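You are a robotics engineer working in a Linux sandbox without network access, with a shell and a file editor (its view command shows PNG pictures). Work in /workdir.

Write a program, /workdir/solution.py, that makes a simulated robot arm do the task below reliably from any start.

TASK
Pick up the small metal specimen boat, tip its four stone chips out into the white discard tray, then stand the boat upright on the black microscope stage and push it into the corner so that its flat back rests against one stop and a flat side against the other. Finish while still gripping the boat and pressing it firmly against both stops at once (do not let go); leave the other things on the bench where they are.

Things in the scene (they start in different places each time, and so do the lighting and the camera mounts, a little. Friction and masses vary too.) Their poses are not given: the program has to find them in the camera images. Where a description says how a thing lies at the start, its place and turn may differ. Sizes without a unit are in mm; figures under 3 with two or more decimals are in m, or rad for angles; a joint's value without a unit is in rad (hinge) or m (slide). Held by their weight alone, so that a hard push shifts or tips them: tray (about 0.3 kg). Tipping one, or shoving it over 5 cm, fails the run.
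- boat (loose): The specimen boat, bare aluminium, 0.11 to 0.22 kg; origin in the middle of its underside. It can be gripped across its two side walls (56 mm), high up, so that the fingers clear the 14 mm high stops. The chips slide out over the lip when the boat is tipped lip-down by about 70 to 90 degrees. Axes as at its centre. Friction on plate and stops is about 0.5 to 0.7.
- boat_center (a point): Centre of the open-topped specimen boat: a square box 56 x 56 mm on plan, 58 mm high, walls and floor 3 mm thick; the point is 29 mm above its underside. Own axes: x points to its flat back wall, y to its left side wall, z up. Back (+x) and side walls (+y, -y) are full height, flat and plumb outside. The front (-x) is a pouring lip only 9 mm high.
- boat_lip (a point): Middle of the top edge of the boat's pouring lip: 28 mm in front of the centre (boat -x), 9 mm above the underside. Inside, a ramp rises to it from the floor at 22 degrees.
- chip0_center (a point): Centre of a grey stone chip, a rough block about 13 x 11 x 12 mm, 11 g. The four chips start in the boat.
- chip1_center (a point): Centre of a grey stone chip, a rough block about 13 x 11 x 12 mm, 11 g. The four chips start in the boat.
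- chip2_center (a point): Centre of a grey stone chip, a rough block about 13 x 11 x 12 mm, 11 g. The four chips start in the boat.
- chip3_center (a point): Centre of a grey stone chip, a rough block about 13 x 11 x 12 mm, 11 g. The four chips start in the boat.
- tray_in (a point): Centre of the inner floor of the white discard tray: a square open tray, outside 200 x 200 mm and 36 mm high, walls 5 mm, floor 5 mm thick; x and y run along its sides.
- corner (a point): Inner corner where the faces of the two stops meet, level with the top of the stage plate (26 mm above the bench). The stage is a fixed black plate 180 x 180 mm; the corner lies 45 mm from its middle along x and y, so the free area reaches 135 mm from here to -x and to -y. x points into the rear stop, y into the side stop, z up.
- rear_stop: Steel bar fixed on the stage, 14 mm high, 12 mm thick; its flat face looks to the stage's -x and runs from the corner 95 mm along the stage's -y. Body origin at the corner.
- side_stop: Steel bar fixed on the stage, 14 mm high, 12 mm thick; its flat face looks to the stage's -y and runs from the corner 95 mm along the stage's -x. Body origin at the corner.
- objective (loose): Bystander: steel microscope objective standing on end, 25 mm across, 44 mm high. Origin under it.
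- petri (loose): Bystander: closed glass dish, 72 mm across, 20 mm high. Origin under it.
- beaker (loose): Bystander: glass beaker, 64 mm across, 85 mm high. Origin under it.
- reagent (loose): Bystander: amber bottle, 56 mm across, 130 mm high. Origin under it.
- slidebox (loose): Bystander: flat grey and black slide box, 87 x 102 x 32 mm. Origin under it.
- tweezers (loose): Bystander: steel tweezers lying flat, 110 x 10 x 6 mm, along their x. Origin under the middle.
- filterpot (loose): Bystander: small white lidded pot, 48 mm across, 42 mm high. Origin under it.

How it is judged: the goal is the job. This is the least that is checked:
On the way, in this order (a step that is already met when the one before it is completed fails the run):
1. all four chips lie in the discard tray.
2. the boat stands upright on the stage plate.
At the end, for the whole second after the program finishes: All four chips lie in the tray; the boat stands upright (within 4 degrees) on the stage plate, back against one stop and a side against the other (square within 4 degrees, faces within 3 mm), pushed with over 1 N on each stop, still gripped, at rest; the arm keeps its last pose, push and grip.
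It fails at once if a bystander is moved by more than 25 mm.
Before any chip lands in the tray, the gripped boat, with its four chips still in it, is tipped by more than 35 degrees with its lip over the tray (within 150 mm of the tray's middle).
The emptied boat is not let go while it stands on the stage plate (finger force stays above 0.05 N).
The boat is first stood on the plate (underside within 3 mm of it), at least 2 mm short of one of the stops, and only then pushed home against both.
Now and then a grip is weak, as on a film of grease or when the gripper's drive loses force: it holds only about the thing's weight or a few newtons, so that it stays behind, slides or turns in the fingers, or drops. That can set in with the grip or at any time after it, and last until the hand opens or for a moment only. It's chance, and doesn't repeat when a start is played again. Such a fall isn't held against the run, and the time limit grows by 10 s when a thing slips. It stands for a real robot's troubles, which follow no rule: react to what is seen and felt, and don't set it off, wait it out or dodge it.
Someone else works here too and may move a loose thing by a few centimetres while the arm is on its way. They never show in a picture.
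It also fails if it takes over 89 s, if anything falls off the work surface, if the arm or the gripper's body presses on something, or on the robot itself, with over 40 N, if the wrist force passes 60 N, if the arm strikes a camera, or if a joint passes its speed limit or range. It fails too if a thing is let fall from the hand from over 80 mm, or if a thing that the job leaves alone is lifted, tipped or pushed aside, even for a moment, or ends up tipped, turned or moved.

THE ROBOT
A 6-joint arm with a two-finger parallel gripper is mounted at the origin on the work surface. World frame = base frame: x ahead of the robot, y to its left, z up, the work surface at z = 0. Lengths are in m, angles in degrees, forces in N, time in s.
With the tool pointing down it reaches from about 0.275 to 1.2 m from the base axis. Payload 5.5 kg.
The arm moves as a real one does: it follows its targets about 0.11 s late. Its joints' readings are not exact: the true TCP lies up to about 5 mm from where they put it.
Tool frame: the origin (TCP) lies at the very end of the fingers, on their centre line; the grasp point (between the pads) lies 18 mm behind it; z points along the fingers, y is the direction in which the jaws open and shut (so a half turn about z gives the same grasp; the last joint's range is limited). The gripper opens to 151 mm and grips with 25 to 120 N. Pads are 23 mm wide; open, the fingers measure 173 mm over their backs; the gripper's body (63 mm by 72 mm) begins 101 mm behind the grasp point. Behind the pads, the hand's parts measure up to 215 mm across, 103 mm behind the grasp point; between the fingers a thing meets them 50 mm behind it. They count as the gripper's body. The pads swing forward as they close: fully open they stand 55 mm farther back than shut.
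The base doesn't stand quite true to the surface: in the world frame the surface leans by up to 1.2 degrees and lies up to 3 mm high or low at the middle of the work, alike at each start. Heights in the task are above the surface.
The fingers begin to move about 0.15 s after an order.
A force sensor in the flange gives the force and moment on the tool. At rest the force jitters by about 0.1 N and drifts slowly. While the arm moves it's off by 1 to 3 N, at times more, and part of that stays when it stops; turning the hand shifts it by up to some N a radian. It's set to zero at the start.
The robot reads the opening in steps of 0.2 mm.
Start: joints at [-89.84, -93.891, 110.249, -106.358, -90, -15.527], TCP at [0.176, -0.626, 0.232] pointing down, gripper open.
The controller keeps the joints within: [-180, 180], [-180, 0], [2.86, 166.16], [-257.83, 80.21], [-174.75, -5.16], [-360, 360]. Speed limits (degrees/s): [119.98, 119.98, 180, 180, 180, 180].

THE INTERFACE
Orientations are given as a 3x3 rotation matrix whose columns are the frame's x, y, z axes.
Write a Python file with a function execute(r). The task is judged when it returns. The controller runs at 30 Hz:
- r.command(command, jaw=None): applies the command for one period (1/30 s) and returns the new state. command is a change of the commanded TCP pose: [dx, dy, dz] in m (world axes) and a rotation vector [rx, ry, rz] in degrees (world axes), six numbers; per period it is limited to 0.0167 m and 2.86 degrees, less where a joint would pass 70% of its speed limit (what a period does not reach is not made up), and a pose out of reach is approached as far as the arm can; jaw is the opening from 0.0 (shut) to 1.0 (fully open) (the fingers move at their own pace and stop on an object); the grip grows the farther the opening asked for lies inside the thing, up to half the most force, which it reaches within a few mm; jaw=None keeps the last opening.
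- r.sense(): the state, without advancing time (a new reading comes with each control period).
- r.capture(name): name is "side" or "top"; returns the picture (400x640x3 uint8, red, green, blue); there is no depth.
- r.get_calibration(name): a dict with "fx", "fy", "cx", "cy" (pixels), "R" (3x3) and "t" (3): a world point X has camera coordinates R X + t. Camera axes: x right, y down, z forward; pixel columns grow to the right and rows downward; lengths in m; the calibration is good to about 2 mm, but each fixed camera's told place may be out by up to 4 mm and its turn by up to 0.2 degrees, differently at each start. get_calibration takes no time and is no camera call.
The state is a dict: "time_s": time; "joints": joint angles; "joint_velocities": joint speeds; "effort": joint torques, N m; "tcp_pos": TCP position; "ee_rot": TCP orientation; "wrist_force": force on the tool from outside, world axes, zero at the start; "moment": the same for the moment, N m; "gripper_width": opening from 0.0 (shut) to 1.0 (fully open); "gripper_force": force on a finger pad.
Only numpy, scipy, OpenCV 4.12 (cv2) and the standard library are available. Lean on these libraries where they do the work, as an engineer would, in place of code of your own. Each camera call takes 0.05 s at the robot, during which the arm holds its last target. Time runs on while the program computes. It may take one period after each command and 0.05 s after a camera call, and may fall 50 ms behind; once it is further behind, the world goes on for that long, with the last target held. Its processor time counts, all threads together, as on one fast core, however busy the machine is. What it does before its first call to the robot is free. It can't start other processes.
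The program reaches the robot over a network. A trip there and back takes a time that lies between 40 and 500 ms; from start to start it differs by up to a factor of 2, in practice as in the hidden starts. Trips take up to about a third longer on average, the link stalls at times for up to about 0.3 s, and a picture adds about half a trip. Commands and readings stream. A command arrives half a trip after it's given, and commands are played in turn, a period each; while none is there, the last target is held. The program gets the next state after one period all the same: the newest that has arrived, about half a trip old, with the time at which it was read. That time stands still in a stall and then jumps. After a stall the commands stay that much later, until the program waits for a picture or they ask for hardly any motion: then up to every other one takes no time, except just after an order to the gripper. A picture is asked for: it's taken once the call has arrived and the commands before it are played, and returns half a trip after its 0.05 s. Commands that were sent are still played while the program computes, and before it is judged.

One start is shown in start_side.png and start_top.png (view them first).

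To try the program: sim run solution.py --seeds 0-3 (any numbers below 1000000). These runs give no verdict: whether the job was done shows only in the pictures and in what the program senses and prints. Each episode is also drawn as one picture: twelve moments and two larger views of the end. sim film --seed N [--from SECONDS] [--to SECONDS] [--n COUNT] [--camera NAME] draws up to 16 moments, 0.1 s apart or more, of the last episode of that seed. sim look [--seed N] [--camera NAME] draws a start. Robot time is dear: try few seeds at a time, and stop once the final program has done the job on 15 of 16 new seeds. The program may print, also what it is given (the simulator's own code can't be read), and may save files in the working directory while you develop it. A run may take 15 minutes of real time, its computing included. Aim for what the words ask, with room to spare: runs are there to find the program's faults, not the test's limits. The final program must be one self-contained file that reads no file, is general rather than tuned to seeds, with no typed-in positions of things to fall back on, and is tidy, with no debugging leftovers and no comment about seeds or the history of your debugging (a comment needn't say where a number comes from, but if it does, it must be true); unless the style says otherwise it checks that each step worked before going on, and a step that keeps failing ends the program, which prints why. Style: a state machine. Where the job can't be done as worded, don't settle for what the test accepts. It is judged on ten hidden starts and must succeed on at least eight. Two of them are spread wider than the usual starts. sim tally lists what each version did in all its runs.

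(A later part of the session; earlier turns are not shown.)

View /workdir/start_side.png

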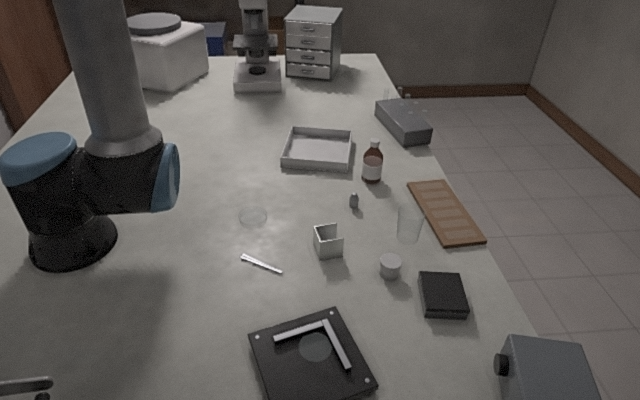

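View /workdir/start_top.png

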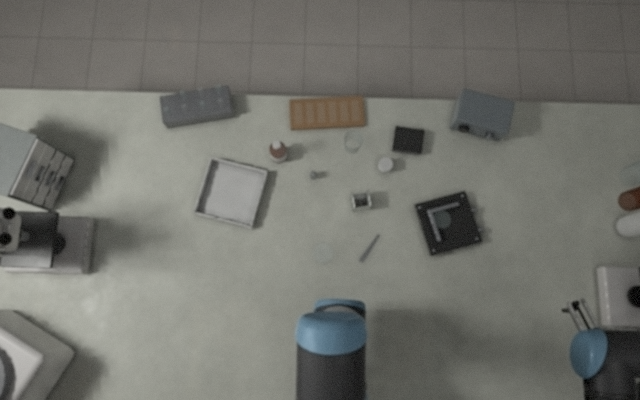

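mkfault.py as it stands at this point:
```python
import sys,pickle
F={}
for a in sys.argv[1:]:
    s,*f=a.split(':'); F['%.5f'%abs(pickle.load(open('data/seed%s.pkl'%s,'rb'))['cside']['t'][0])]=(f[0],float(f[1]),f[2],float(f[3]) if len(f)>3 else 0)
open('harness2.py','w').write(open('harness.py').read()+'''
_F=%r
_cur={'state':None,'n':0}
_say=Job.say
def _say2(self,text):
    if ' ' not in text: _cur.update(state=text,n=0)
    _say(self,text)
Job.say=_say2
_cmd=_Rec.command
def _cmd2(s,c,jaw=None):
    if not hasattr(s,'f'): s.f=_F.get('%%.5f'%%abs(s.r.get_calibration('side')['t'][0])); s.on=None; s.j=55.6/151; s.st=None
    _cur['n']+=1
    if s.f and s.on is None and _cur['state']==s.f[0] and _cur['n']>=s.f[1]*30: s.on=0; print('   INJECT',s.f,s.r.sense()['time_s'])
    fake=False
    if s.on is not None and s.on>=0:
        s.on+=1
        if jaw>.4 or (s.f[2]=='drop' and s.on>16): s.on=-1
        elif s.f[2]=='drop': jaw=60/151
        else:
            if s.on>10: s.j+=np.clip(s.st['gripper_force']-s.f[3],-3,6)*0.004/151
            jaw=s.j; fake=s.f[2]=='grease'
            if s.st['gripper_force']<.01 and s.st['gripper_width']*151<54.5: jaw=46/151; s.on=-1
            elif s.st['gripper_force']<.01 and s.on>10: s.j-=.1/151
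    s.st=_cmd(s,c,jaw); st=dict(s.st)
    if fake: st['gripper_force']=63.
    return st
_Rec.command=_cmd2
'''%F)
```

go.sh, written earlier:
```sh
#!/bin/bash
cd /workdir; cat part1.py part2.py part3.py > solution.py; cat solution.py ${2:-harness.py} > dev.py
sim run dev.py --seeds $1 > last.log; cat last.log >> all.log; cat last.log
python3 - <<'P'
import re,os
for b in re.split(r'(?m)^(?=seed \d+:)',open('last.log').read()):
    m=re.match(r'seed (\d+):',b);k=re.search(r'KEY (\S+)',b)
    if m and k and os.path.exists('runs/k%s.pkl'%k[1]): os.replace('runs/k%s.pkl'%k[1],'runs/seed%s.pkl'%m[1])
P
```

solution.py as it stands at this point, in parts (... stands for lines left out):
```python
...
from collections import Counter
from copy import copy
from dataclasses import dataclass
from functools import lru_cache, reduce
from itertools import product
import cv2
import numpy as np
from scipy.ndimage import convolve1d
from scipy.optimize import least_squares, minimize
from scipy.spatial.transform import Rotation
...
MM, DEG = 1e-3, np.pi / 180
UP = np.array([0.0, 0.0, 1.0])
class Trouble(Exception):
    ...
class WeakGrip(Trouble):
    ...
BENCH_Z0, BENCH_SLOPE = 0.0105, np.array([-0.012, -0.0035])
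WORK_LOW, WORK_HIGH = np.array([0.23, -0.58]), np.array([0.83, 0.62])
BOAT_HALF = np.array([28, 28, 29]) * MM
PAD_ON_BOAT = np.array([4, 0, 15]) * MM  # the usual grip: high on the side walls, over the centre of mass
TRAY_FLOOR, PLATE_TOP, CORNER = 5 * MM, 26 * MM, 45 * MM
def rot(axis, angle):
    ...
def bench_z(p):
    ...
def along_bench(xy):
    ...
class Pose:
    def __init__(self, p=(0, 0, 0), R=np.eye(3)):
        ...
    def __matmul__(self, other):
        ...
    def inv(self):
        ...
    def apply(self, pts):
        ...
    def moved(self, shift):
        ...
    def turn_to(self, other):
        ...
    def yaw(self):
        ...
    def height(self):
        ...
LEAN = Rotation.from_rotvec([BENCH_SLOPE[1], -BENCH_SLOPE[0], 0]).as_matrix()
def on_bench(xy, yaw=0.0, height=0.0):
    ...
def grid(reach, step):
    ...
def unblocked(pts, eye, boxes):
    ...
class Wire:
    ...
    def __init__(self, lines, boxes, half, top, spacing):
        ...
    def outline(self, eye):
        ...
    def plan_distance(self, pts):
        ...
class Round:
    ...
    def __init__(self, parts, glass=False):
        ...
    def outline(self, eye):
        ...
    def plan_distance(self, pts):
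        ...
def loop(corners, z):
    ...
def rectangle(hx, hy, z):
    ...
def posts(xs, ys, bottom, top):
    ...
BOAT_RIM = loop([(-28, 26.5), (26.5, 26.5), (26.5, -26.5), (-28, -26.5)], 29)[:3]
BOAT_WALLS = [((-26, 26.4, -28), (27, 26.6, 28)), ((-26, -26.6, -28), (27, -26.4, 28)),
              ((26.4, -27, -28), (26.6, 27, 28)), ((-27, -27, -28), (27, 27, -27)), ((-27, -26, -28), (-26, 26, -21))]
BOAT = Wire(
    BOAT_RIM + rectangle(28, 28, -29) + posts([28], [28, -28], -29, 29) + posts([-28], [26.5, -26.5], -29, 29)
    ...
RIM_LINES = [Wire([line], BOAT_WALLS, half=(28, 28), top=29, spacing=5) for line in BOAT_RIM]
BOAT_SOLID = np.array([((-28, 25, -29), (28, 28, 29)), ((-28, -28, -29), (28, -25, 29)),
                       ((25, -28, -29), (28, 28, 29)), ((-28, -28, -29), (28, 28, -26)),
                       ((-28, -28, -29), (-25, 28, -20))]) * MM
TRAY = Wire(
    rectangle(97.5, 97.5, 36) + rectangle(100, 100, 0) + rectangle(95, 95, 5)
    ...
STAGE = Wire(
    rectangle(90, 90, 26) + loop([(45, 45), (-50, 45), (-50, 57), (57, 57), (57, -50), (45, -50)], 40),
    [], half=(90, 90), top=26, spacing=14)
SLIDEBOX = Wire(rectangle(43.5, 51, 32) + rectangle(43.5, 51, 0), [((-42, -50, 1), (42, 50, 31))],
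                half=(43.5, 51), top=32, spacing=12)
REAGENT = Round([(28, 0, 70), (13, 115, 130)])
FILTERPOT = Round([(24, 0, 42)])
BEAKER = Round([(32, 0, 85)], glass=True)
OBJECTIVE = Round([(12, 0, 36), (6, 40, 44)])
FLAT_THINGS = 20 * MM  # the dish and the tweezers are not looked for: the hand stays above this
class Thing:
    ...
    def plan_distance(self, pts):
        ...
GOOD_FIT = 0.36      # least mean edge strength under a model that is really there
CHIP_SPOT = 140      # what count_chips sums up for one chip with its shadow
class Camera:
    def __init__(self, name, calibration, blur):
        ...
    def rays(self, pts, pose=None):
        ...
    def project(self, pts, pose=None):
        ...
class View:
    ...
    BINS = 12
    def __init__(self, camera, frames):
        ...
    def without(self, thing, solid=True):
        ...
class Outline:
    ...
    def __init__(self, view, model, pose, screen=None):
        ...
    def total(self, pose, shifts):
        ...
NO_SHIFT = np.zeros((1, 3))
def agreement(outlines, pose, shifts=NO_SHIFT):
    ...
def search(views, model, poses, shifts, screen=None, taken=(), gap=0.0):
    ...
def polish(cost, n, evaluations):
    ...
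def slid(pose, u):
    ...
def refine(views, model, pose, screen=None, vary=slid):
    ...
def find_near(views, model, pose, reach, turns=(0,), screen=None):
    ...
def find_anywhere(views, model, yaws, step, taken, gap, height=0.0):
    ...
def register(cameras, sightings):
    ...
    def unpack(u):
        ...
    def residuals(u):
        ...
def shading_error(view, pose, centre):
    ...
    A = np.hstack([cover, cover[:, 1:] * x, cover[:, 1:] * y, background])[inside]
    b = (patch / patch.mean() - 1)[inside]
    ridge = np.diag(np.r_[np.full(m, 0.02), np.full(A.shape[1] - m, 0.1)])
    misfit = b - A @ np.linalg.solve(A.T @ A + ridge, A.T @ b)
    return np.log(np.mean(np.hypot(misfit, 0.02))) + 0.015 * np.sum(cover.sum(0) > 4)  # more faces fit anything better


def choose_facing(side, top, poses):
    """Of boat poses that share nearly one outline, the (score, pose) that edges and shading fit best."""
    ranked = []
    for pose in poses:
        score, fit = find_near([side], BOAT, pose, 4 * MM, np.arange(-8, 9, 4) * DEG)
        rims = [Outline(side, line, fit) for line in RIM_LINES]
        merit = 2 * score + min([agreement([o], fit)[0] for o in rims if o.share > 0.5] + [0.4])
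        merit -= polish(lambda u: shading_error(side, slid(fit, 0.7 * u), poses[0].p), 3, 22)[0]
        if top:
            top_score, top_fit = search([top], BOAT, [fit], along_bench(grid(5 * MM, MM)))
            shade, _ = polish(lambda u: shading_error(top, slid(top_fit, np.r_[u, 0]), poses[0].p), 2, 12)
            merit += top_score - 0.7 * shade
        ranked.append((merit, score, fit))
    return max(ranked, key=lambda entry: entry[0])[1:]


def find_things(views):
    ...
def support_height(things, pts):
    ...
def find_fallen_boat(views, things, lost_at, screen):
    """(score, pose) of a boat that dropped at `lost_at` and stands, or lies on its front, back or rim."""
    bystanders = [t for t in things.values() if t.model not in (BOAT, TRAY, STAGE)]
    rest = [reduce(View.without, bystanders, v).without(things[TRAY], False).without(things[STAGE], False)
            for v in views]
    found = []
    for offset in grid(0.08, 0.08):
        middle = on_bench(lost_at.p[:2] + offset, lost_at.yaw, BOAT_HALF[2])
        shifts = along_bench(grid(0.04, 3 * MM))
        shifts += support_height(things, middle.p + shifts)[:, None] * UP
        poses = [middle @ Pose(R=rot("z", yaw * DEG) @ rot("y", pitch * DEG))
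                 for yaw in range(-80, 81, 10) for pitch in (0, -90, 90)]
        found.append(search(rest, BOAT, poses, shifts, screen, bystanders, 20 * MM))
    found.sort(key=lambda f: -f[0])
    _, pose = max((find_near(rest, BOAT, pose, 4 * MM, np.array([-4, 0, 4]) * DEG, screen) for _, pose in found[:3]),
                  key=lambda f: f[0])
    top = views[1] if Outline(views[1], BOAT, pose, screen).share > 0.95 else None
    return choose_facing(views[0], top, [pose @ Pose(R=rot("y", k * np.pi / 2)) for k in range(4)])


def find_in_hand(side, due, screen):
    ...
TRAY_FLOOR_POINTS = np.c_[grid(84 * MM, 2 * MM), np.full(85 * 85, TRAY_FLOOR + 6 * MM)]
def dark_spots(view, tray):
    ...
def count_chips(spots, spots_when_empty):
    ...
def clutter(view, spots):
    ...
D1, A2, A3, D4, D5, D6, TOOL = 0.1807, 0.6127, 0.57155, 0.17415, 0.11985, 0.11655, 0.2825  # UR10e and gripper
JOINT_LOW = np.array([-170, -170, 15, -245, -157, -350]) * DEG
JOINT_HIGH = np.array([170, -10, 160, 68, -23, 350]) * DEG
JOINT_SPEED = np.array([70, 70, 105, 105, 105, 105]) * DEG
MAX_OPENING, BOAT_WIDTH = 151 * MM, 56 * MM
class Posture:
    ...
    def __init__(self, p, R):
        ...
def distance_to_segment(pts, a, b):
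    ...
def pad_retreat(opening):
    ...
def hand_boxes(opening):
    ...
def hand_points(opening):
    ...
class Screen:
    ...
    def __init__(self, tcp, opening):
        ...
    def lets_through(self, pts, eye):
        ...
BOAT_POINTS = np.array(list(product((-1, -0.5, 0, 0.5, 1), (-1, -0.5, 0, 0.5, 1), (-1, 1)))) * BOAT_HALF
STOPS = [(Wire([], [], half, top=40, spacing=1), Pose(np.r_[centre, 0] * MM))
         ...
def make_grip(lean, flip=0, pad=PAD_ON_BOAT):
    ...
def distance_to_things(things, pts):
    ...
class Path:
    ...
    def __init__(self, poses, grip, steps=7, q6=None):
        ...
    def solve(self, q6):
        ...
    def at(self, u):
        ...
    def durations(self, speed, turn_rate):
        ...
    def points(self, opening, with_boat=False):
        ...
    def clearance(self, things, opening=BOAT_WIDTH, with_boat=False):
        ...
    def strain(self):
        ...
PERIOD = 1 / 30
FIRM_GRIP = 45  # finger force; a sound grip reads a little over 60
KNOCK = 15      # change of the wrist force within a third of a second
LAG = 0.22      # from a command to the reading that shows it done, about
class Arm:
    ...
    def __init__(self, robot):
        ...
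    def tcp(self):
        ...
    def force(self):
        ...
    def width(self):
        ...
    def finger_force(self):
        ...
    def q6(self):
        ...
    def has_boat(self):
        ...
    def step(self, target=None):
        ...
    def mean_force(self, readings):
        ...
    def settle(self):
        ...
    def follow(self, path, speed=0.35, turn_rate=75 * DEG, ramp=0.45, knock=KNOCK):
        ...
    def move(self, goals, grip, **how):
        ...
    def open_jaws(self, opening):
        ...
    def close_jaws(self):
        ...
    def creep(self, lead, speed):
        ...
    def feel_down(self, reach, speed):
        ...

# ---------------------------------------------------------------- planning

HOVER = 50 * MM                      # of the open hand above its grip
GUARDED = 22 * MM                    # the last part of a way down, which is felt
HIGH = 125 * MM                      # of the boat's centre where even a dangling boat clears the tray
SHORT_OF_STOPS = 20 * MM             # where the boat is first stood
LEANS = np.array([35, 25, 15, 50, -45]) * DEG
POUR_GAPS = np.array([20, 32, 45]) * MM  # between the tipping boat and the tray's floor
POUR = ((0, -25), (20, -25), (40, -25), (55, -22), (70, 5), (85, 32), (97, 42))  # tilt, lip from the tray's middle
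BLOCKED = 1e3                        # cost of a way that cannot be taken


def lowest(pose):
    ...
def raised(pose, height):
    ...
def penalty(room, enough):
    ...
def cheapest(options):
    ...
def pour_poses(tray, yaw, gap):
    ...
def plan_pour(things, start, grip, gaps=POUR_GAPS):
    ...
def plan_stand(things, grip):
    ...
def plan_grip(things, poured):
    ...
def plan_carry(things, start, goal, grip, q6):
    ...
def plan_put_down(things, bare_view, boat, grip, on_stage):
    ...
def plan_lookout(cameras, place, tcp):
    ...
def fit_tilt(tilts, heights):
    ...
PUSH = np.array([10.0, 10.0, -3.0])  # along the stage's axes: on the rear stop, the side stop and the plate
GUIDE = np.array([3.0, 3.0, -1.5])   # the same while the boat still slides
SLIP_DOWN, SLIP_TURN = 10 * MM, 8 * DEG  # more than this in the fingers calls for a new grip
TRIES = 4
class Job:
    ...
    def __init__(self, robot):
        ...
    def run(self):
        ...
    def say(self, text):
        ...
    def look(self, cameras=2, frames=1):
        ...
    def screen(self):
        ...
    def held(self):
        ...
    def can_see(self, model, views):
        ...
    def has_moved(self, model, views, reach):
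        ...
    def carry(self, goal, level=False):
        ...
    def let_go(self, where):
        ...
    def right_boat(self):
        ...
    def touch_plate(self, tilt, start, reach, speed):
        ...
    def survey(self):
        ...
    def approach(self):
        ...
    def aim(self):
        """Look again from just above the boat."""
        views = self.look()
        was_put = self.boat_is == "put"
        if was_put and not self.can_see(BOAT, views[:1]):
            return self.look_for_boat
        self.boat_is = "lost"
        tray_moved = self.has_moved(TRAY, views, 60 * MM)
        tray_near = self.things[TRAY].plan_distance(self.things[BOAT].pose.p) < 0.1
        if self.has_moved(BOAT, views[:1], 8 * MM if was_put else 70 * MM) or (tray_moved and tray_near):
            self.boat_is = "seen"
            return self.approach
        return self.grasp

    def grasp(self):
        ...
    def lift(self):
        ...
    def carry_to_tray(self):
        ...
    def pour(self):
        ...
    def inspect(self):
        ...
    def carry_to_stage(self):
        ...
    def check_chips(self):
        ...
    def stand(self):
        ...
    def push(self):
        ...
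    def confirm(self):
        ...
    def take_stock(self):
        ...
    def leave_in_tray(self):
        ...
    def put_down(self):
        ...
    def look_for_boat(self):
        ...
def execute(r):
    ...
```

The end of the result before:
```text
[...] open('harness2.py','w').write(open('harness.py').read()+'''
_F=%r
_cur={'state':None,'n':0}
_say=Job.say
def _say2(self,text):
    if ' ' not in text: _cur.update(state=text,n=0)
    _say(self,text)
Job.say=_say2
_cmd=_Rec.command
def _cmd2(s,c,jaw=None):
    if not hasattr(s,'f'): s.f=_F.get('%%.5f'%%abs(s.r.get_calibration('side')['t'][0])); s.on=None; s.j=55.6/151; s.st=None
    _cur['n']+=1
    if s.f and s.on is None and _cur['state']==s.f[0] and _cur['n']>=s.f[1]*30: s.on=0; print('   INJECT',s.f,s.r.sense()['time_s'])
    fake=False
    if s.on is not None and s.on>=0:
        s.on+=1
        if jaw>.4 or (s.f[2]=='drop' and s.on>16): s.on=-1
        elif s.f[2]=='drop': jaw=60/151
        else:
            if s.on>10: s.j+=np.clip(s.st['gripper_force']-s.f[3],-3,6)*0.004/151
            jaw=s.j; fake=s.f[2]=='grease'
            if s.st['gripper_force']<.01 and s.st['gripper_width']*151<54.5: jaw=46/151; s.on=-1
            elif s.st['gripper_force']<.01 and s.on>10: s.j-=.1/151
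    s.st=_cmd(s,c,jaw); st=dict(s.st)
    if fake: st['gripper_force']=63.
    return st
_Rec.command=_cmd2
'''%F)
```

```bash
cd /workdir && cat crops.py; cat harness.py; grep -n "seed 35" all.log | tail -2; awk '/^seed 35/{f=1} /^seed 36/{f=0} f' last.log | cut -c1-160; awk '/^seed 36/{f=1} f' last.log | cut -c1-160
```

```bash
cd /workdir && sim film --seed 36 --from 24 --to 45 --n 12; sim film --seed 35 --from 20 --to 60 --n 12
```

```text
import pickle,numpy as np,cv2,sys
from solution import *
rows=[]
for s in sys.argv[1:]:
    d=pickle.load(open('runs/seed%s.pkl'%s,'rb'));c=Camera('side',d['cside'],1);o=[]
    for n,im,st,k in d['pics'][5:]:
        if n!='side':continue
        u=c.project(Pose(st['tcp_pos'],st['ee_rot']).apply([0,0,-.015]))
        x=cv2.resize(cv2.getRectSubPix(cv2.convertScaleAbs(im[:,:,::-1],alpha=1.3),(70,70),tuple(u.round())),None,fx=3,fy=3,interpolation=cv2.INTER_CUBIC)
        cv2.putText(x,'%s %.1f'%(s,st['time_s']),(2,15),0,.5,(255,0,0),1);o.append(x)
    rows.append(o)
n=min(9,max(map(len,rows)));R=[]
for o in rows:
    o+=[o[0]*0]*(-len(o)%n); R+=[np.hstack(o[i:i+n]) for i in range(0,len(o),n)]
cv2.imwrite('pics/z.png',np.vstack(R))


import pickle as _pk, traceback as _tb
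_execute = execute
class _Rec:
    def __init__(s, r): s.r=r; s.log=[]; s.pics=[]
    def command(s,c,jaw=None):
        st=s.r.command(c,jaw); s.log.append((c,jaw,st)); return st
    def sense(s): return s.r.sense()
    def capture(s,n):
        im=s.r.capture(n); s.pics.append((n,im,s.r.sense(),len(s.log))); return im
    def get_calibration(s,n): return s.r.get_calibration(n)
def execute(r):
    rec=_Rec(r); key='%.5f'%abs(r.get_calibration('side')['t'][0]); print('KEY',key)
    try: _execute(rec)
    finally:
        _pk.dump(dict(log=rec.log,pics=rec.pics,cside=r.get_calibration('side'),ctop=r.get_calibration('top')),open('/workdir/runs/k%s.pkl'%key,'wb'))
1362:seed 35: ran (77.91 s, 10.69 s of it while the program computed)
1453:seed 35 drawn, picture: /workdir/pics/film_103_35.png
```

```text
picture: /workdir/pics/part_5_36.png
picture: /workdir/pics/part_6_35.png
```

```bash
cd /workdir && sed -n 1362,1460p all.log | cut -c1-150; python3 crops.py 35 36
```

View /workdir/pics/part_5_36.png

View /workdir/pics/part_6_35.png

```text
seed 35: ran (77.91 s, 10.69 s of it while the program computed)
  peaks (forces smoothed over 0.04 s; joint_speed as a share of its limit): {'wrist_N': 16.05, 'joint_speed': 0.39}; upsets: ['tray was moved 22 mm at
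  printed:
    KEY 0.56461
      0.0 s  survey
      0.0 s  approach
      0.0 s    lean 35 degrees, opening 92 mm
      7.0 s  aim
      7.0 s  grasp
      9.8 s  lift
     10.9 s  carry_to_tray
     14.7 s    the tray is 23 mm from where it was
     14.7 s  carry_to_tray
     16.0 s  pour
       INJECT ('pour', 2.0, 'drive', 1.5) 18.2833
     18.5 s  pour failed: finger force fell to 45 N at 55.3 mm
     18.5 s  take_stock
     18.8 s  leave_in_tray
     20.1 s  look_for_boat
     22.3 s    found 3 mm away, tipped by -1 degrees (fit 0.54)
     22.3 s  approach
     22.3 s    lean 35 degrees, opening 92 mm
     26.1 s  aim
     26.1 s    the boat is 86 mm from where it was
     26.1 s  approach
     26.1 s    lean 35 degrees, opening 92 mm
     28.7 s  aim
     28.7 s  grasp
     35.1 s  grasp failed: no firm grip: 0 N at 48.0 mm
     35.1 s  take_stock
     35.4 s  look_for_boat
     38.2 s    found 87 mm away, tipped by -1 degrees (fit 0.55)
     38.2 s  approach
     38.2 s    lean 35 degrees, opening 92 mm
     41.8 s  aim
     41.8 s    the boat is 87 mm from where it was
     41.8 s  approach
     41.8 s    lean 35 degrees, opening 92 mm
     44.4 s  aim
     44.4 s  grasp
     50.8 s  grasp failed: no firm grip: 0 N at 48.0 mm
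     50.8 s  take_stock
     51.1 s  look_for_boat
     53.9 s    found 87 mm away, tipped by -1 degrees (fit 0.54)
     53.9 s  approach
     53.9 s    lean 35 degrees, opening 92 mm
     57.4 s  aim
     57.4 s  grasp
     63.8 s  grasp failed: no firm grip: 61 N at 50.9 mm
     63.8 s  take_stock
     64.2 s  look_for_boat
     67.0 s    found 8 mm away, tipped by -1 degrees (fit 0.60)
     67.0 s  approach
     67.0 s    lean 35 degrees, opening 92 mm
     70.2 s  aim
     70.2 s  grasp
     76.5 s  grasp failed: no firm grip: 0 N at 48.0 mm
     76.5 s  GIVING UP: grasp failed 4 times
seed 36: ran (28.85 s, 5.14 s of it while the program computed)
  peaks (forces smoothed over 0.04 s; joint_speed as a share of its limit): {'wrist_N': 10.68, 'joint_speed': 0.58}
  printed:
    KEY 0.54495
      0.0 s  survey
      0.0 s  approach
      0.0 s    lean 35 degrees, opening 92 mm
      6.6 s  aim
      6.6 s  grasp
      9.5 s  lift
     10.5 s  carry_to_tray
     14.1 s  pour
     20.8 s  inspect
       INJECT ('inspect', 1.0, 'drop', 0) 21.7417
     22.0 s  inspect failed: finger force fell to 0 N at 58.6 mm
     22.0 s  take_stock
     22.3 s  look_for_boat
     24.6 s    found 72 mm away, tipped by 89 degrees (fit 0.78)
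     24.6 s  approach
     24.6 s  approach failed: no room for the fingers round the boat
     24.6 s  take_stock
     26.8 s  approach
     26.8 s  approach failed: no room for the fingers round the boat
     26.8 s  take_stock
     27.1 s  approach
     27.1 s  approach failed: no room for the fingers round the boat
     27.1 s  take_stock
     27.5 s  approach
     27.5 s  approach failed: no room for the fingers round the boat
     27.5 s  GIVING UP: approach failed 4 times
seed 32 drawn, picture: /workdir/pics/film_103_32.png
seed 33 drawn, picture: /workdir/pics/film_103_33.png
seed 34 drawn, picture: /workdir/pics/film_103_34.png
seed 35 drawn, picture: /workdir/pics/film_103_35.png
seed 36 drawn, picture: /workdir/pics/film_103_36.png
5 run
seed 29: ran (75.77 s, 5.95 s of it while the program computed)
  peaks (forces smoothed over 0.04 s; joint_speed as a share of its limit): {'wrist_N': 15.06, 'joint_speed': 0.49}
  printed:
    KEY 0.56047
      0.0 s  survey
```

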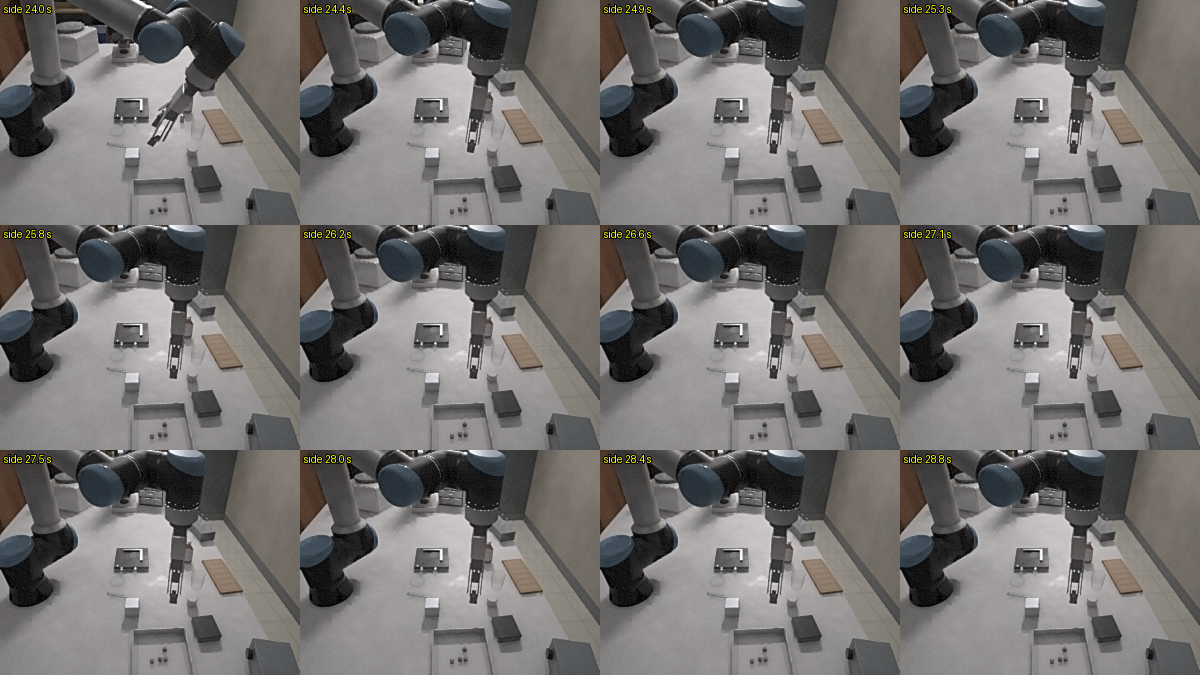

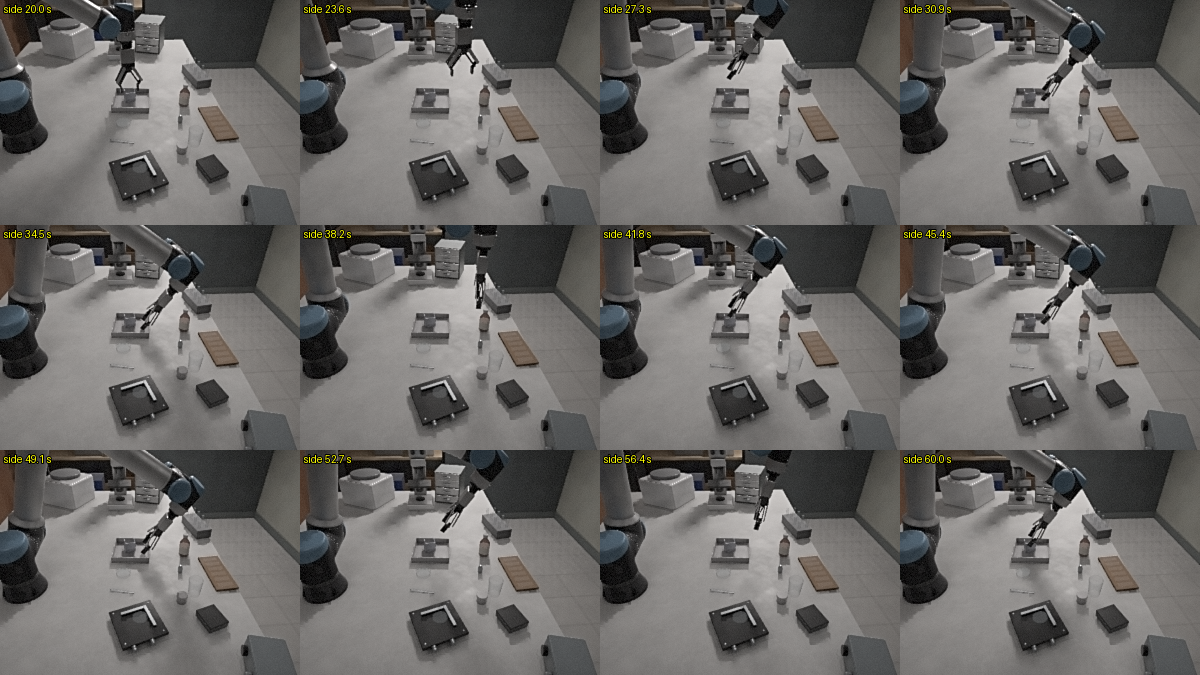

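View /workdir/pics/z.png

```bash
cd /workdir && cat > t11.py <<'E'
import pickle,sys,numpy as np,cv2
from solution import *
def load(s):
    d=pickle.load(open('runs/seed%s.pkl'%s,'rb'))
    cams=[Camera('side',d['cside'],.6),Camera('top',d['ctop'],1.)]
    P=d['pics']
    views=[View(cams[0],[P[0][1],P[1][1]]),View(cams[1],[P[2][1],P[3][1]])]
    things,rest=find_things(views)
    return d,cams,P,things
if __name__=='__main__':
    d,cams,P,things=load(36)
    print([(p[0],round(p[2]['time_s'],1)) for p in P])
    views=[View(cams[0],[P[-4][1],P[-3][1]]),View(cams[1],[P[-2][1],P[-1][1]])]
    st=P[-1][2]; scr=Screen(Pose(st['tcp_pos'],st['ee_rot']),.092)
    st=[l[2] for l in d['log'] if l[2]['time_s']<22.3][-1]
    lost=Pose(st['tcp_pos'],st['ee_rot'])@make_grip(35*DEG).inv()
    if lost.R[2,2]<.9: lost=Pose(st['tcp_pos'],st['ee_rot'])@make_grip(35*DEG,1).inv()
    sc,pose=find_fallen_boat(views,things,lost,scr)
    print(sc,pose.p,pose.R.round(2),lost.R.round(2))
    for t in things.values(): print(t.model.top,t.pose.p.round(3))
    for lean in list(LEANS)+[65*DEG]:
        path=Path([pose.moved(UP*HOVER),pose],make_grip(lean),steps=2)
        w=path.posture.wrist
        print(round(lean/DEG),path.clearance(things.values(),.092),(path.q[-1]/DEG).round(),np.linalg.norm(w - D1 * UP, axis=-1).min(),(w[..., 2] - bench_z(w)).min())
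E
python3 t11.py
```

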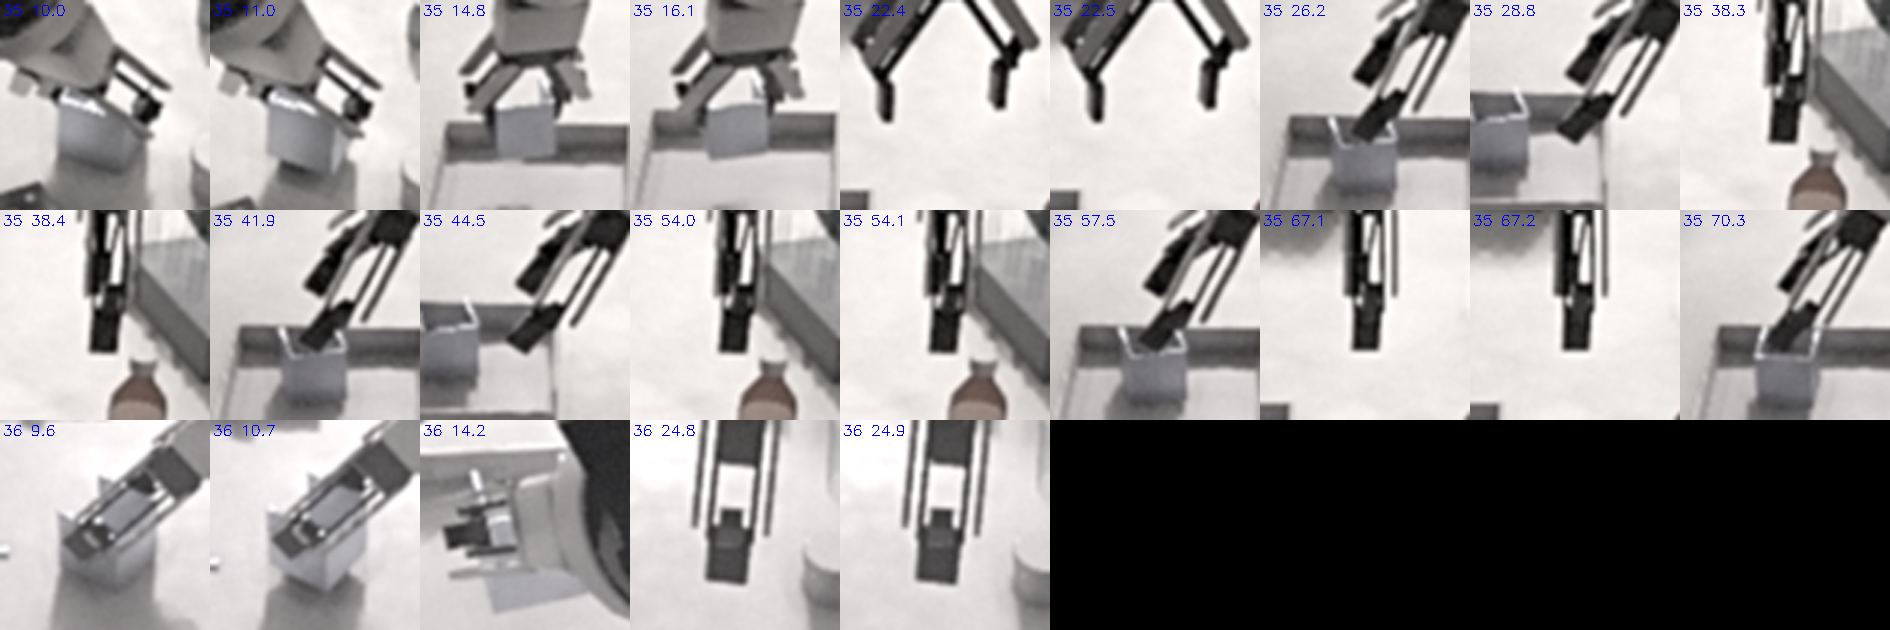

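```text
[('side', 0.1), ('side', 0.2), ('top', 0.3), ('top', 0.5), ('side', 6.8), ('top', 6.9), ('side', 9.6), ('side', 10.7), ('side', 14.2), ('top', 14.3), ('side', 24.8), ('side', 24.9), ('top', 25.0), ('top', 25.1)]
0.7840306162834167 [ 0.46025582 -0.16041579  0.03453839] [[ 0.01  0.06 -1.  ]
 [ 0.    1.    0.06]
 [ 1.   -0.    0.01]] [[ 0.97  0.24  0.01]
 [-0.24  0.97  0.  ]
 [-0.01 -0.01  1.  ]]
0.026000000000000002 [0.467 0.218 0.004]
0.036000000000000004 [ 0.555 -0.379  0.005]
0.032 [ 0.741 -0.277  0.003]
0.13 [0.763 0.188 0.001]
0.029 [ 0.53  -0.085  0.033]
0.085 [ 0.768 -0.021  0.001]
0.042 [ 0.718 -0.131  0.002]
0.044 [0.717 0.093 0.002]
35 -1.0 [-106. -164.  170.  -79.  -38. -111.] 0.20812211220567667 0.18181602968379323
25 -1.0 [-138. -180.  168.  -22.  -50. -156.] 0.17589805945193168 0.14264793130226042
15 -1.0 [-148. -175.  173.  -17.  -56. -169.] 0.16080388649643998 0.10014823636340633
50 -1.0 [ -78. -128.  167. -141.  -52.  -71.] 0.22317173761608453 0.23175474355335693
-45 -1.0 [ -89.   -4.  131. -393.  -44.   83.] 0.40552429229000503 -0.2425261366618588
65 0.001742146476962747 [ -59. -116.  158. -146.  -70.  -53.] 0.2917421464769627 0.26814865089422746
```

```bash
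cd /workdir && python3 - <<'E'
s=open('part1.py').read()
s=s.replace('''def choose_facing(side, top, poses):
    """Of boat poses that share nearly one outline, the (score, pose) that edges and shading fit best."""
    ranked = []
    for pose in poses:
''','''def choose_facing(side, top, poses, doubts=(0, 0, 0, 0)):
    """Of boat poses that share nearly one outline, the (score, pose) that edges and shading fit best."""
    ranked = []
    for pose, doubt in zip(poses, doubts):
''')
s=s.replace("merit = 2 * score + min(","merit = 2 * score - doubt + min(")
s=s.replace("for yaw in range(-80, 81, 10) for pitch in (0, -90, 90)]","for yaw in range(-60, 61, 10) for pitch in (0, -90, 90)]")
s=s.replace('''    return choose_facing(views[0], top, [pose @ Pose(R=rot("y", k * np.pi / 2)) for k in range(4)])
''','''    # A falling boat tumbles about the jaws' axis; the farther it would have turned about the vertical, the less likely.
    turn = (pose.yaw - lost_at.yaw + np.pi) % (2 * np.pi) - np.pi
    turns = np.array([turn] + [turn - np.sign(turn) * np.pi / 2] * int(abs(turn) > 20 * DEG))
    poses = [Pose(pose.p, rot("z", a - turn) @ pose.R @ rot("y", k * np.pi / 2)) for a in turns for k in range(4)]
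    return choose_facing(views[0], top, poses, np.repeat(0.2 * turns ** 2, 4))
''')
open('part1.py','w').write(s)
s=open('part3.py').read()
s=s.replace("LEANS = np.array([35, 25, 15, 50, -45]) * DEG","LEANS = np.array([35, 25, 15, 50, 70, -45]) * DEG")
s=s.replace('''        if self.has_moved(BOAT, views[:1], 8 * MM if was_put else 70 * MM) or (tray_moved and tray_near):''',
'''        reach = 8 * MM if was_put or self.fell else 70 * MM
        if self.has_moved(BOAT, views[:1], reach) or (tray_moved and tray_near):''')
open('part3.py','w').write(s)
E
cat part1.py part2.py part3.py > solution.py; cat t10.py; time python3 t10.py 2>&1 | tail -15
```

```text
import os;os.environ['OPENBLAS_NUM_THREADS']='1'
import pickle,time,solution as S
from solution import *
from multiprocessing import Pool
def one(i):
    d=pickle.load(open('data/seed%d.pkl'%i,'rb'))
    V=[View(Camera(n,d['c'+n],b),d[n]) for n,b in(('side',.6),('top',1.0))]
    th,rest=find_things(V);b=th[BOAT].pose;rg=np.random.default_rng(i)
    lost=on_bench(b.p[:2]+rg.uniform(-.07,.07,2),b.yaw+rg.uniform(-.5,.5),.08);t=time.time()
    s,p=find_fallen_boat(V,th,lost,None);t=time.time()-t
    return '%d %.2f %dmm %ddeg %.1fs'%(i,s,np.linalg.norm(p.p-b.p)/MM,np.linalg.norm(p.turn_to(b))/DEG,t)
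with Pool(4) as p:print(' | '.join(p.map(one,range(56))))
0 0.60 0mm 0deg 0.9s | 1 0.63 0mm 0deg 0.7s | 2 0.62 0mm 0deg 0.7s | 3 0.65 0mm 0deg 0.6s | 4 0.58 0mm 0deg 0.9s | 5 0.54 0mm 0deg 0.6s | 6 0.66 0mm 0deg 0.6s | 7 0.61 0mm 0deg 0.6s | 8 0.68 0mm 0deg 0.6s | 9 0.61 0mm 0deg 0.7s | 10 0.57 0mm 0deg 0.6s | 11 0.81 0mm 0deg 0.6s | 12 0.63 0mm 0deg 0.7s | 13 0.55 0mm 0deg 0.6s | 14 0.64 0mm 0deg 0.6s | 15 0.63 0mm 0deg 0.6s | 16 0.65 0mm 0deg 0.9s | 17 0.67 0mm 0deg 0.6s | 18 0.65 0mm 0deg 0.6s | 19 0.72 0mm 0deg 0.7s | 20 0.62 0mm 0deg 0.9s | 21 0.64 0mm 0deg 0.7s | 22 0.63 0mm 0deg 0.9s | 23 0.64 0mm 0deg 0.9s | 24 0.59 0mm 0deg 0.7s | 25 0.69 0mm 0deg 0.9s | 26 0.60 0mm 0deg 0.9s | 27 0.70 0mm 0deg 0.9s | 28 0.63 0mm 0deg 0.6s | 29 0.64 0mm 0deg 0.7s | 30 0.75 0mm 0deg 0.9s | 31 0.63 0mm 0deg 0.6s | 32 0.67 0mm 0deg 0.7s | 33 0.63 0mm 0deg 0.9s | 34 0.57 0mm 0deg 0.7s | 35 0.63 0mm 0deg 0.9s | 36 0.63 0mm 0deg 0.9s | 37 0.60 0mm 0deg 0.8s | 38 0.62 0mm 0deg 0.7s | 39 0.66 0mm 0deg 0.9s | 40 0.65 0mm 0deg 0.8s | 41 0.53 0mm 0deg 0.8s | 42 0.61 0mm 0deg 0.9s | 43 0.60 0mm 0deg 0.9s | 44 0.53 0mm 0deg 0.7s | 45 0.60 0mm 0deg 0.6s | 46 0.60 0mm 0deg 0.7s | 47 0.59 0mm 0deg 0.7s | 48 0.59 0mm 0deg 0.7s | 49 0.64 0mm 0deg 0.7s | 50 0.71 0mm 0deg 0.6s | 51 0.60 0mm 0deg 0.6s | 52 0.60 0mm 0deg 0.6s | 53 0.59 0mm 1deg 0.7s | 54 0.58 0mm 1deg 0.9s | 55 0.68 0mm 0deg 0.6s

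real	1m0.166s
user	3m27.608s
sys	0m1.678s
```

```bash
cd /workdir && python3 mkfault.py 35:pour:2.0:drive:1.5 36:inspect:1.0:drop && ./go.sh 35-36 harness2.py | grep -v -E "KEY|printed|s  (survey|aim|grasp|check_chips|confirm|take_stock|approach)$" | cut -c1-220
```

```text
seed 35: ran (75.63 s, 6.42 s of it while the program computed)
  peaks (forces smoothed over 0.04 s; joint_speed as a share of its limit): {'wrist_N': 12.67, 'joint_speed': 0.47}; upsets: ['tray was moved 22 mm at 12.9 s']
      0.0 s    lean 35 degrees, opening 92 mm
      9.9 s  lift
     10.9 s  carry_to_tray
     14.7 s    the tray is 22 mm from where it was
     14.7 s  carry_to_tray
     16.0 s  pour
       INJECT ('pour', 2.0, 'drive', 1.5) 18.2833
     18.5 s  pour failed: finger force fell to 45 N at 55.3 mm
     18.8 s  leave_in_tray
     20.1 s  look_for_boat
     22.3 s    found 9 mm away, tipped by 0 degrees (fit 0.47)
     22.3 s    lean 35 degrees, opening 92 mm
     31.7 s  lift
     32.4 s    back down without feeling the bench
     32.9 s  lift failed: finger force fell to 6 N at 56.0 mm
     33.2 s    lean 35 degrees, opening 92 mm
     35.2 s    the boat is 3 mm from where it was
     35.2 s    lean 35 degrees, opening 92 mm
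     37.5 s    the boat is 7 mm from where it was
     37.5 s    lean 35 degrees, opening 92 mm
     42.7 s  lift
     43.7 s  carry_to_tray
     45.6 s  pour
     52.0 s  inspect
     54.0 s    the boat sits 9 mm low and -1 degrees turned (fit 0.56)
     54.0 s  carry_to_stage
     56.1 s    about 4.5 chips in the tray
     56.1 s  stand
     63.7 s    flat at 0.5 degrees, 2.6 mm above the plate as seen
     63.7 s  push
     73.8 s    home after 34.3 and 16.5 mm
     74.2 s  DONE: 8.7 N on the rear stop, 9.0 N on the side stop, 2.8 N on the plate, grip 63 N
seed 36: ran (58.19 s, 5.72 s of it while the program computed)
  peaks (forces smoothed over 0.04 s; joint_speed as a share of its limit): {'wrist_N': 15.37, 'joint_speed': 0.58}
      0.0 s    lean 35 degrees, opening 92 mm
      9.7 s  lift
     10.7 s  carry_to_tray
     14.2 s  pour
     20.9 s  inspect
       INJECT ('inspect', 1.0, 'drop', 0) 21.8917
     22.1 s  inspect failed: finger force fell to 0 N at 58.4 mm
     22.5 s  look_for_boat
     24.8 s    found 47 mm away, tipped by -1 degrees (fit 0.70)
     24.8 s    lean 35 degrees, opening 92 mm
     34.6 s  lift
     35.6 s  inspect
     38.1 s    the boat sits -1 mm low and 0 degrees turned (fit 0.58)
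     38.1 s  carry_to_stage
     40.3 s    about 4.5 chips in the tray
     40.3 s  stand
     48.2 s    flat at -0.2 degrees, 0.7 mm above the plate as seen
     48.2 s  push
     56.4 s    home after 20.6 and 11.3 mm
     56.8 s  DONE: 8.5 N on the rear stop, 9.7 N on the side stop, 3.6 N on the plate, grip 63 N
seed 35 drawn, picture: /workdir/pics/film_106_35.png
seed 36 drawn, picture: /workdir/pics/film_106_36.png
2 run
```

```bash
cd /workdir && grep -o "upsets:.*" all.log | sed -E 's/[0-9.]+/N/g' | sort | uniq -c; awk 'length>120{print FILENAME": "FNR}' solution.py; python3 -m pyflakes solution.py 2>&1 | head; python3 - <<'E'
import re
s=open('/workdir/solution.py').read()
for n in set(re.findall(r'(?m)^\s*def (\w+)',s))|set(re.findall(r'\b([A-Z][A-Z_0-9]{2,})\b',s))|set(re.findall(r'self\.(\w+)',s)):
    if len(re.findall(r'\b'+n+r'\b',s))<2: print(n)
E
sim tally | tail -30
```

```text
     17 upsets: ['tray was moved N mm at N s']
__matmul__
execute
MORPH_CLOSE
COLOR_RGB2GRAY
GIVING
DONE
BORDER_REPLICATE
version 1, grab.py: 2 runs, on seeds 0-1; peak wrist force 0 N, highest fall 0 mm, largest shift of a thing to be left alone 0 mm
version 2, grab.py: 56 runs, on seeds 0-55; peak wrist force 0 N, highest fall 0 mm, largest shift of a thing to be left alone 0 mm
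version 3, probe.py: 1 runs, on seeds 0; peak wrist force 60 N, highest fall 0 mm, largest shift of a thing to be left alone 0 mm
version 4, probe.py: 1 runs, on seeds 0; peak wrist force 26 N, highest fall 0 mm, largest shift of a thing to be left alone 0 mm
version 5, dev.py: 4 runs, on seeds 0-3; peak wrist force 7 N, highest fall 0 mm, largest shift of a thing to be left alone 0 mm
version 6, dev.py: 14 runs, on seeds 0-13; peak wrist force 16 N, highest fall 22 mm, largest shift of a thing to be left alone 0 mm
version 7, dev.py: 8 runs, on seeds 14-21; peak wrist force 15 N, highest fall 20 mm, largest shift of a thing to be left alone 0 mm
version 8, dev.py: 6 runs, on seeds 22-27; peak wrist force 18 N, highest fall 38 mm, largest shift of a thing to be left alone 0 mm
version 9, dev.py: 6 runs, on seeds 28-33; peak wrist force 64 N, highest fall 17 mm, largest shift of a thing to be left alone 134 mm
version 10, dev.py: 6 runs, on seeds 29,32-36; peak wrist force 16 N, highest fall 79 mm, largest shift of a thing to be left alone 0 mm
version 11, dev.py: 2 runs, on seeds 35-36; peak wrist force 15 N, highest fall 72 mm, largest shift of a thing to be left alone 0 mm
The program as it stands hasn't run.
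```

```bash
cd /workdir && cat harness.py > harness3.py && cat >> harness3.py <<'E'
_sv=Job.survey
def survey(self):
    n=_sv(self); b=self.things[BOAT]; a=b.pose.p[0]*1e4
    b.pose=on_bench(b.pose.p[:2]+.035*np.array([np.cos(a),np.sin(a)]),b.pose.yaw+.2,BOAT_HALF[2]); print('   SPOOF',np.cos(a),np.sin(a))
    return n
Job.survey=survey
E
./go.sh 37-38 harness3.py | grep -v -E "KEY|printed|s  (survey|aim|grasp|check_chips|confirm|take_stock|approach)$" | cut -c1-220
```

```text
seed 37: ran (44.45 s, 4.56 s of it while the program computed)
  peaks (forces smoothed over 0.04 s; joint_speed as a share of its limit): {'wrist_N': 13.55, 'joint_speed': 0.55}
       SPOOF -0.9772401403557432 0.21213606029500817
      0.0 s    lean 35 degrees, opening 92 mm
      7.5 s    the boat is 35 mm from where it was
      7.5 s    lean 35 degrees, opening 92 mm
     12.9 s  lift
     14.0 s  carry_to_tray
     16.9 s  pour
     23.4 s  inspect
     25.4 s    the boat sits -0 mm low and 0 degrees turned (fit 0.55)
     25.4 s  carry_to_stage
     27.6 s    about 4.2 chips in the tray
     27.6 s  stand
     35.9 s    flat at -0.4 degrees, -1.1 mm above the plate as seen
     35.9 s  push
     42.6 s    home after 19.2 and 16.7 mm
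     43.1 s  DONE: 8.7 N on the rear stop, 9.3 N on the side stop, 3.3 N on the plate, grip 64 N
seed 38: ran (48.33 s, 4.44 s of it while the program computed)
  peaks (forces smoothed over 0.04 s; joint_speed as a share of its limit): {'wrist_N': 15.38, 'joint_speed': 0.57}; upsets: ['tray was moved 34 mm at 5.1 s']
       SPOOF -0.4204263415746563 0.9073266728748529
      0.0 s    lean 25 degrees, opening 92 mm
      7.3 s    the tray is 34 mm from where it was
      7.3 s    the boat is 35 mm from where it was
      7.3 s    lean 25 degrees, opening 92 mm
     13.0 s  lift
     14.1 s  carry_to_tray
     19.0 s  pour
     25.7 s  inspect
     27.9 s    the boat sits -4 mm low and 2 degrees turned (fit 0.73)
     27.9 s  carry_to_stage
     30.6 s    about 3.6 chips in the tray
     30.6 s  stand
     38.8 s    flat at -0.7 degrees, 0.4 mm above the plate as seen
     38.8 s  push
     46.5 s    home after 17.6 and 8.6 mm
     47.0 s  DONE: 8.4 N on the rear stop, 9.6 N on the side stop, 3.7 N on the plate, grip 64 N
seed 37 drawn, picture: /workdir/pics/film_108_37.png
seed 38 drawn, picture: /workdir/pics/film_108_38.png
2 run
```

```bash
cd /workdir && python3 - <<'E'
s=open('part1.py').read()
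s=s.replace('''    """Of boat poses that share nearly one outline, the (score, pose) that edges and shading fit best."""''',
'''    """Of boat poses that share nearly one outline, the (score, pose) that edges and shading fit best.

    `doubts` counts against the poses that are less likely beforehand.
    """''')
s=s.replace("    # A falling boat tumbles about the jaws' axis; the farther it would have turned about the vertical, the less likely.\n",
"    # A falling boat mostly tumbles about the jaws' axis: a large turn about the vertical is less likely.\n")
open('part1.py','w').write(s)
E
cat part1.py part2.py part3.py > solution.py; md5sum solution.py; sim run solution.py --seeds 100-105 | tee -a final.log | grep -v -E "printed|s  (survey|aim|grasp|check_chips|confirm|take_stock|approach|lift|pour|inspect|stand|push|carry_to_tray|carry_to_stage)$" | cut -c1-260
```

```text
f59a13d9a59d7b7ea1559ec1ad5b861c  solution.py
seed 100: ran (43.42 s, 3.44 s of it while the program computed)
  peaks (forces smoothed over 0.04 s; joint_speed as a share of its limit): {'wrist_N': 15.76, 'joint_speed': 0.59}
      0.0 s    lean 35 degrees, opening 92 mm
     23.9 s    the boat sits 4 mm low and 2 degrees turned (fit 0.67)
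     26.3 s    about 3.6 chips in the tray
     34.6 s    flat at -0.4 degrees, -0.5 mm above the plate as seen
     41.6 s    home after 17.2 and 21.0 mm
     42.0 s  DONE: 8.9 N on the rear stop, 8.9 N on the side stop, 3.1 N on the plate, grip 64 N
seed 101: ran (46.28 s, 4.46 s of it while the program computed)
  peaks (forces smoothed over 0.04 s; joint_speed as a share of its limit): {'wrist_N': 20.92, 'joint_speed': 0.58}
      0.0 s    lean 35 degrees, opening 96 mm
     23.6 s    the boat sits 2 mm low and 1 degrees turned (fit 0.64)
     25.7 s    about 3.3 chips in the tray
     31.5 s  stand failed: the hand ran into something
     37.9 s    flat at -0.1 degrees, -1.0 mm above the plate as seen
     44.4 s    home after 19.8 and 18.9 mm
     44.9 s  DONE: 8.7 N on the rear stop, 9.0 N on the side stop, 3.1 N on the plate, grip 64 N
seed 102: ran (45.51 s, 3.78 s of it while the program computed)
  peaks (forces smoothed over 0.04 s; joint_speed as a share of its limit): {'wrist_N': 12.85, 'joint_speed': 0.55}; upsets: ['tray was moved 26 mm at 13.2 s']
      0.0 s    lean 35 degrees, opening 92 mm
     14.8 s    the tray is 26 mm from where it was
     24.5 s    the boat sits 1 mm low and 2 degrees turned (fit 0.66)
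     26.7 s    about 4.2 chips in the tray
     34.7 s    flat at -0.3 degrees, 0.2 mm above the plate as seen
     43.7 s    home after 21.8 and 13.3 mm
     44.1 s  DONE: 8.5 N on the rear stop, 9.3 N on the side stop, 3.6 N on the plate, grip 63 N
seed 103: ran (46.36 s, 3.81 s of it while the program computed)
  peaks (forces smoothed over 0.04 s; joint_speed as a share of its limit): {'wrist_N': 12.86, 'joint_speed': 0.52}; upsets: ['tray was moved 18 mm at 5.2 s']
      0.0 s    lean 35 degrees, opening 92 mm
      7.2 s    the tray is 18 mm from where it was
     24.5 s    the boat sits -5 mm low and 0 degrees turned (fit 0.59)
     26.8 s    about 3.5 chips in the tray
     34.6 s    flat at -0.6 degrees, 0.6 mm above the plate as seen
     44.5 s    home after 25.4 and 8.1 mm
     45.0 s  DONE: 8.6 N on the rear stop, 9.5 N on the side stop, 3.7 N on the plate, grip 64 N
seed 104: ran (44.64 s, 4.44 s of it while the program computed)
  peaks (forces smoothed over 0.04 s; joint_speed as a share of its limit): {'wrist_N': 13.47, 'joint_speed': 0.46}
      0.0 s    lean 25 degrees, opening 84 mm
     23.8 s    the boat sits -1 mm low and 2 degrees turned (fit 0.63)
     26.1 s    about 3.3 chips in the tray
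     34.1 s    flat at -0.5 degrees, 0.9 mm above the plate as seen
     42.8 s    home after 22.0 and 13.8 mm
     43.3 s  DONE: 8.4 N on the rear stop, 9.6 N on the side stop, 3.6 N on the plate, grip 64 N
seed 105: ran (43.2 s, 3.73 s of it while the program computed)
  peaks (forces smoothed over 0.04 s; joint_speed as a share of its limit): {'wrist_N': 15.52, 'joint_speed': 0.58}; upsets: ['tray was moved 29 mm at 13.1 s']
      0.0 s    lean 35 degrees, opening 92 mm
     14.4 s    the tray is 29 mm from where it was
     24.6 s    the boat sits 2 mm low and -1 degrees turned (fit 0.69)
     27.0 s    about 3.1 chips in the tray
     34.9 s    flat at 0.2 degrees, 1.0 mm above the plate as seen
     41.4 s    home after 19.6 and 16.4 mm
     41.8 s  DONE: 8.9 N on the rear stop, 8.7 N on the side stop, 2.5 N on the plate, grip 64 N
seed 100 drawn, picture: /workdir/pics/film_114_100.png
seed 101 drawn, picture: /workdir/pics/film_114_101.png
seed 102 drawn, picture: /workdir/pics/film_114_102.png
seed 103 drawn, picture: /workdir/pics/film_114_103.png
seed 104 drawn, picture: /workdir/pics/film_114_104.png
seed 105 drawn, picture: /workdir/pics/film_114_105.png
6 run
```

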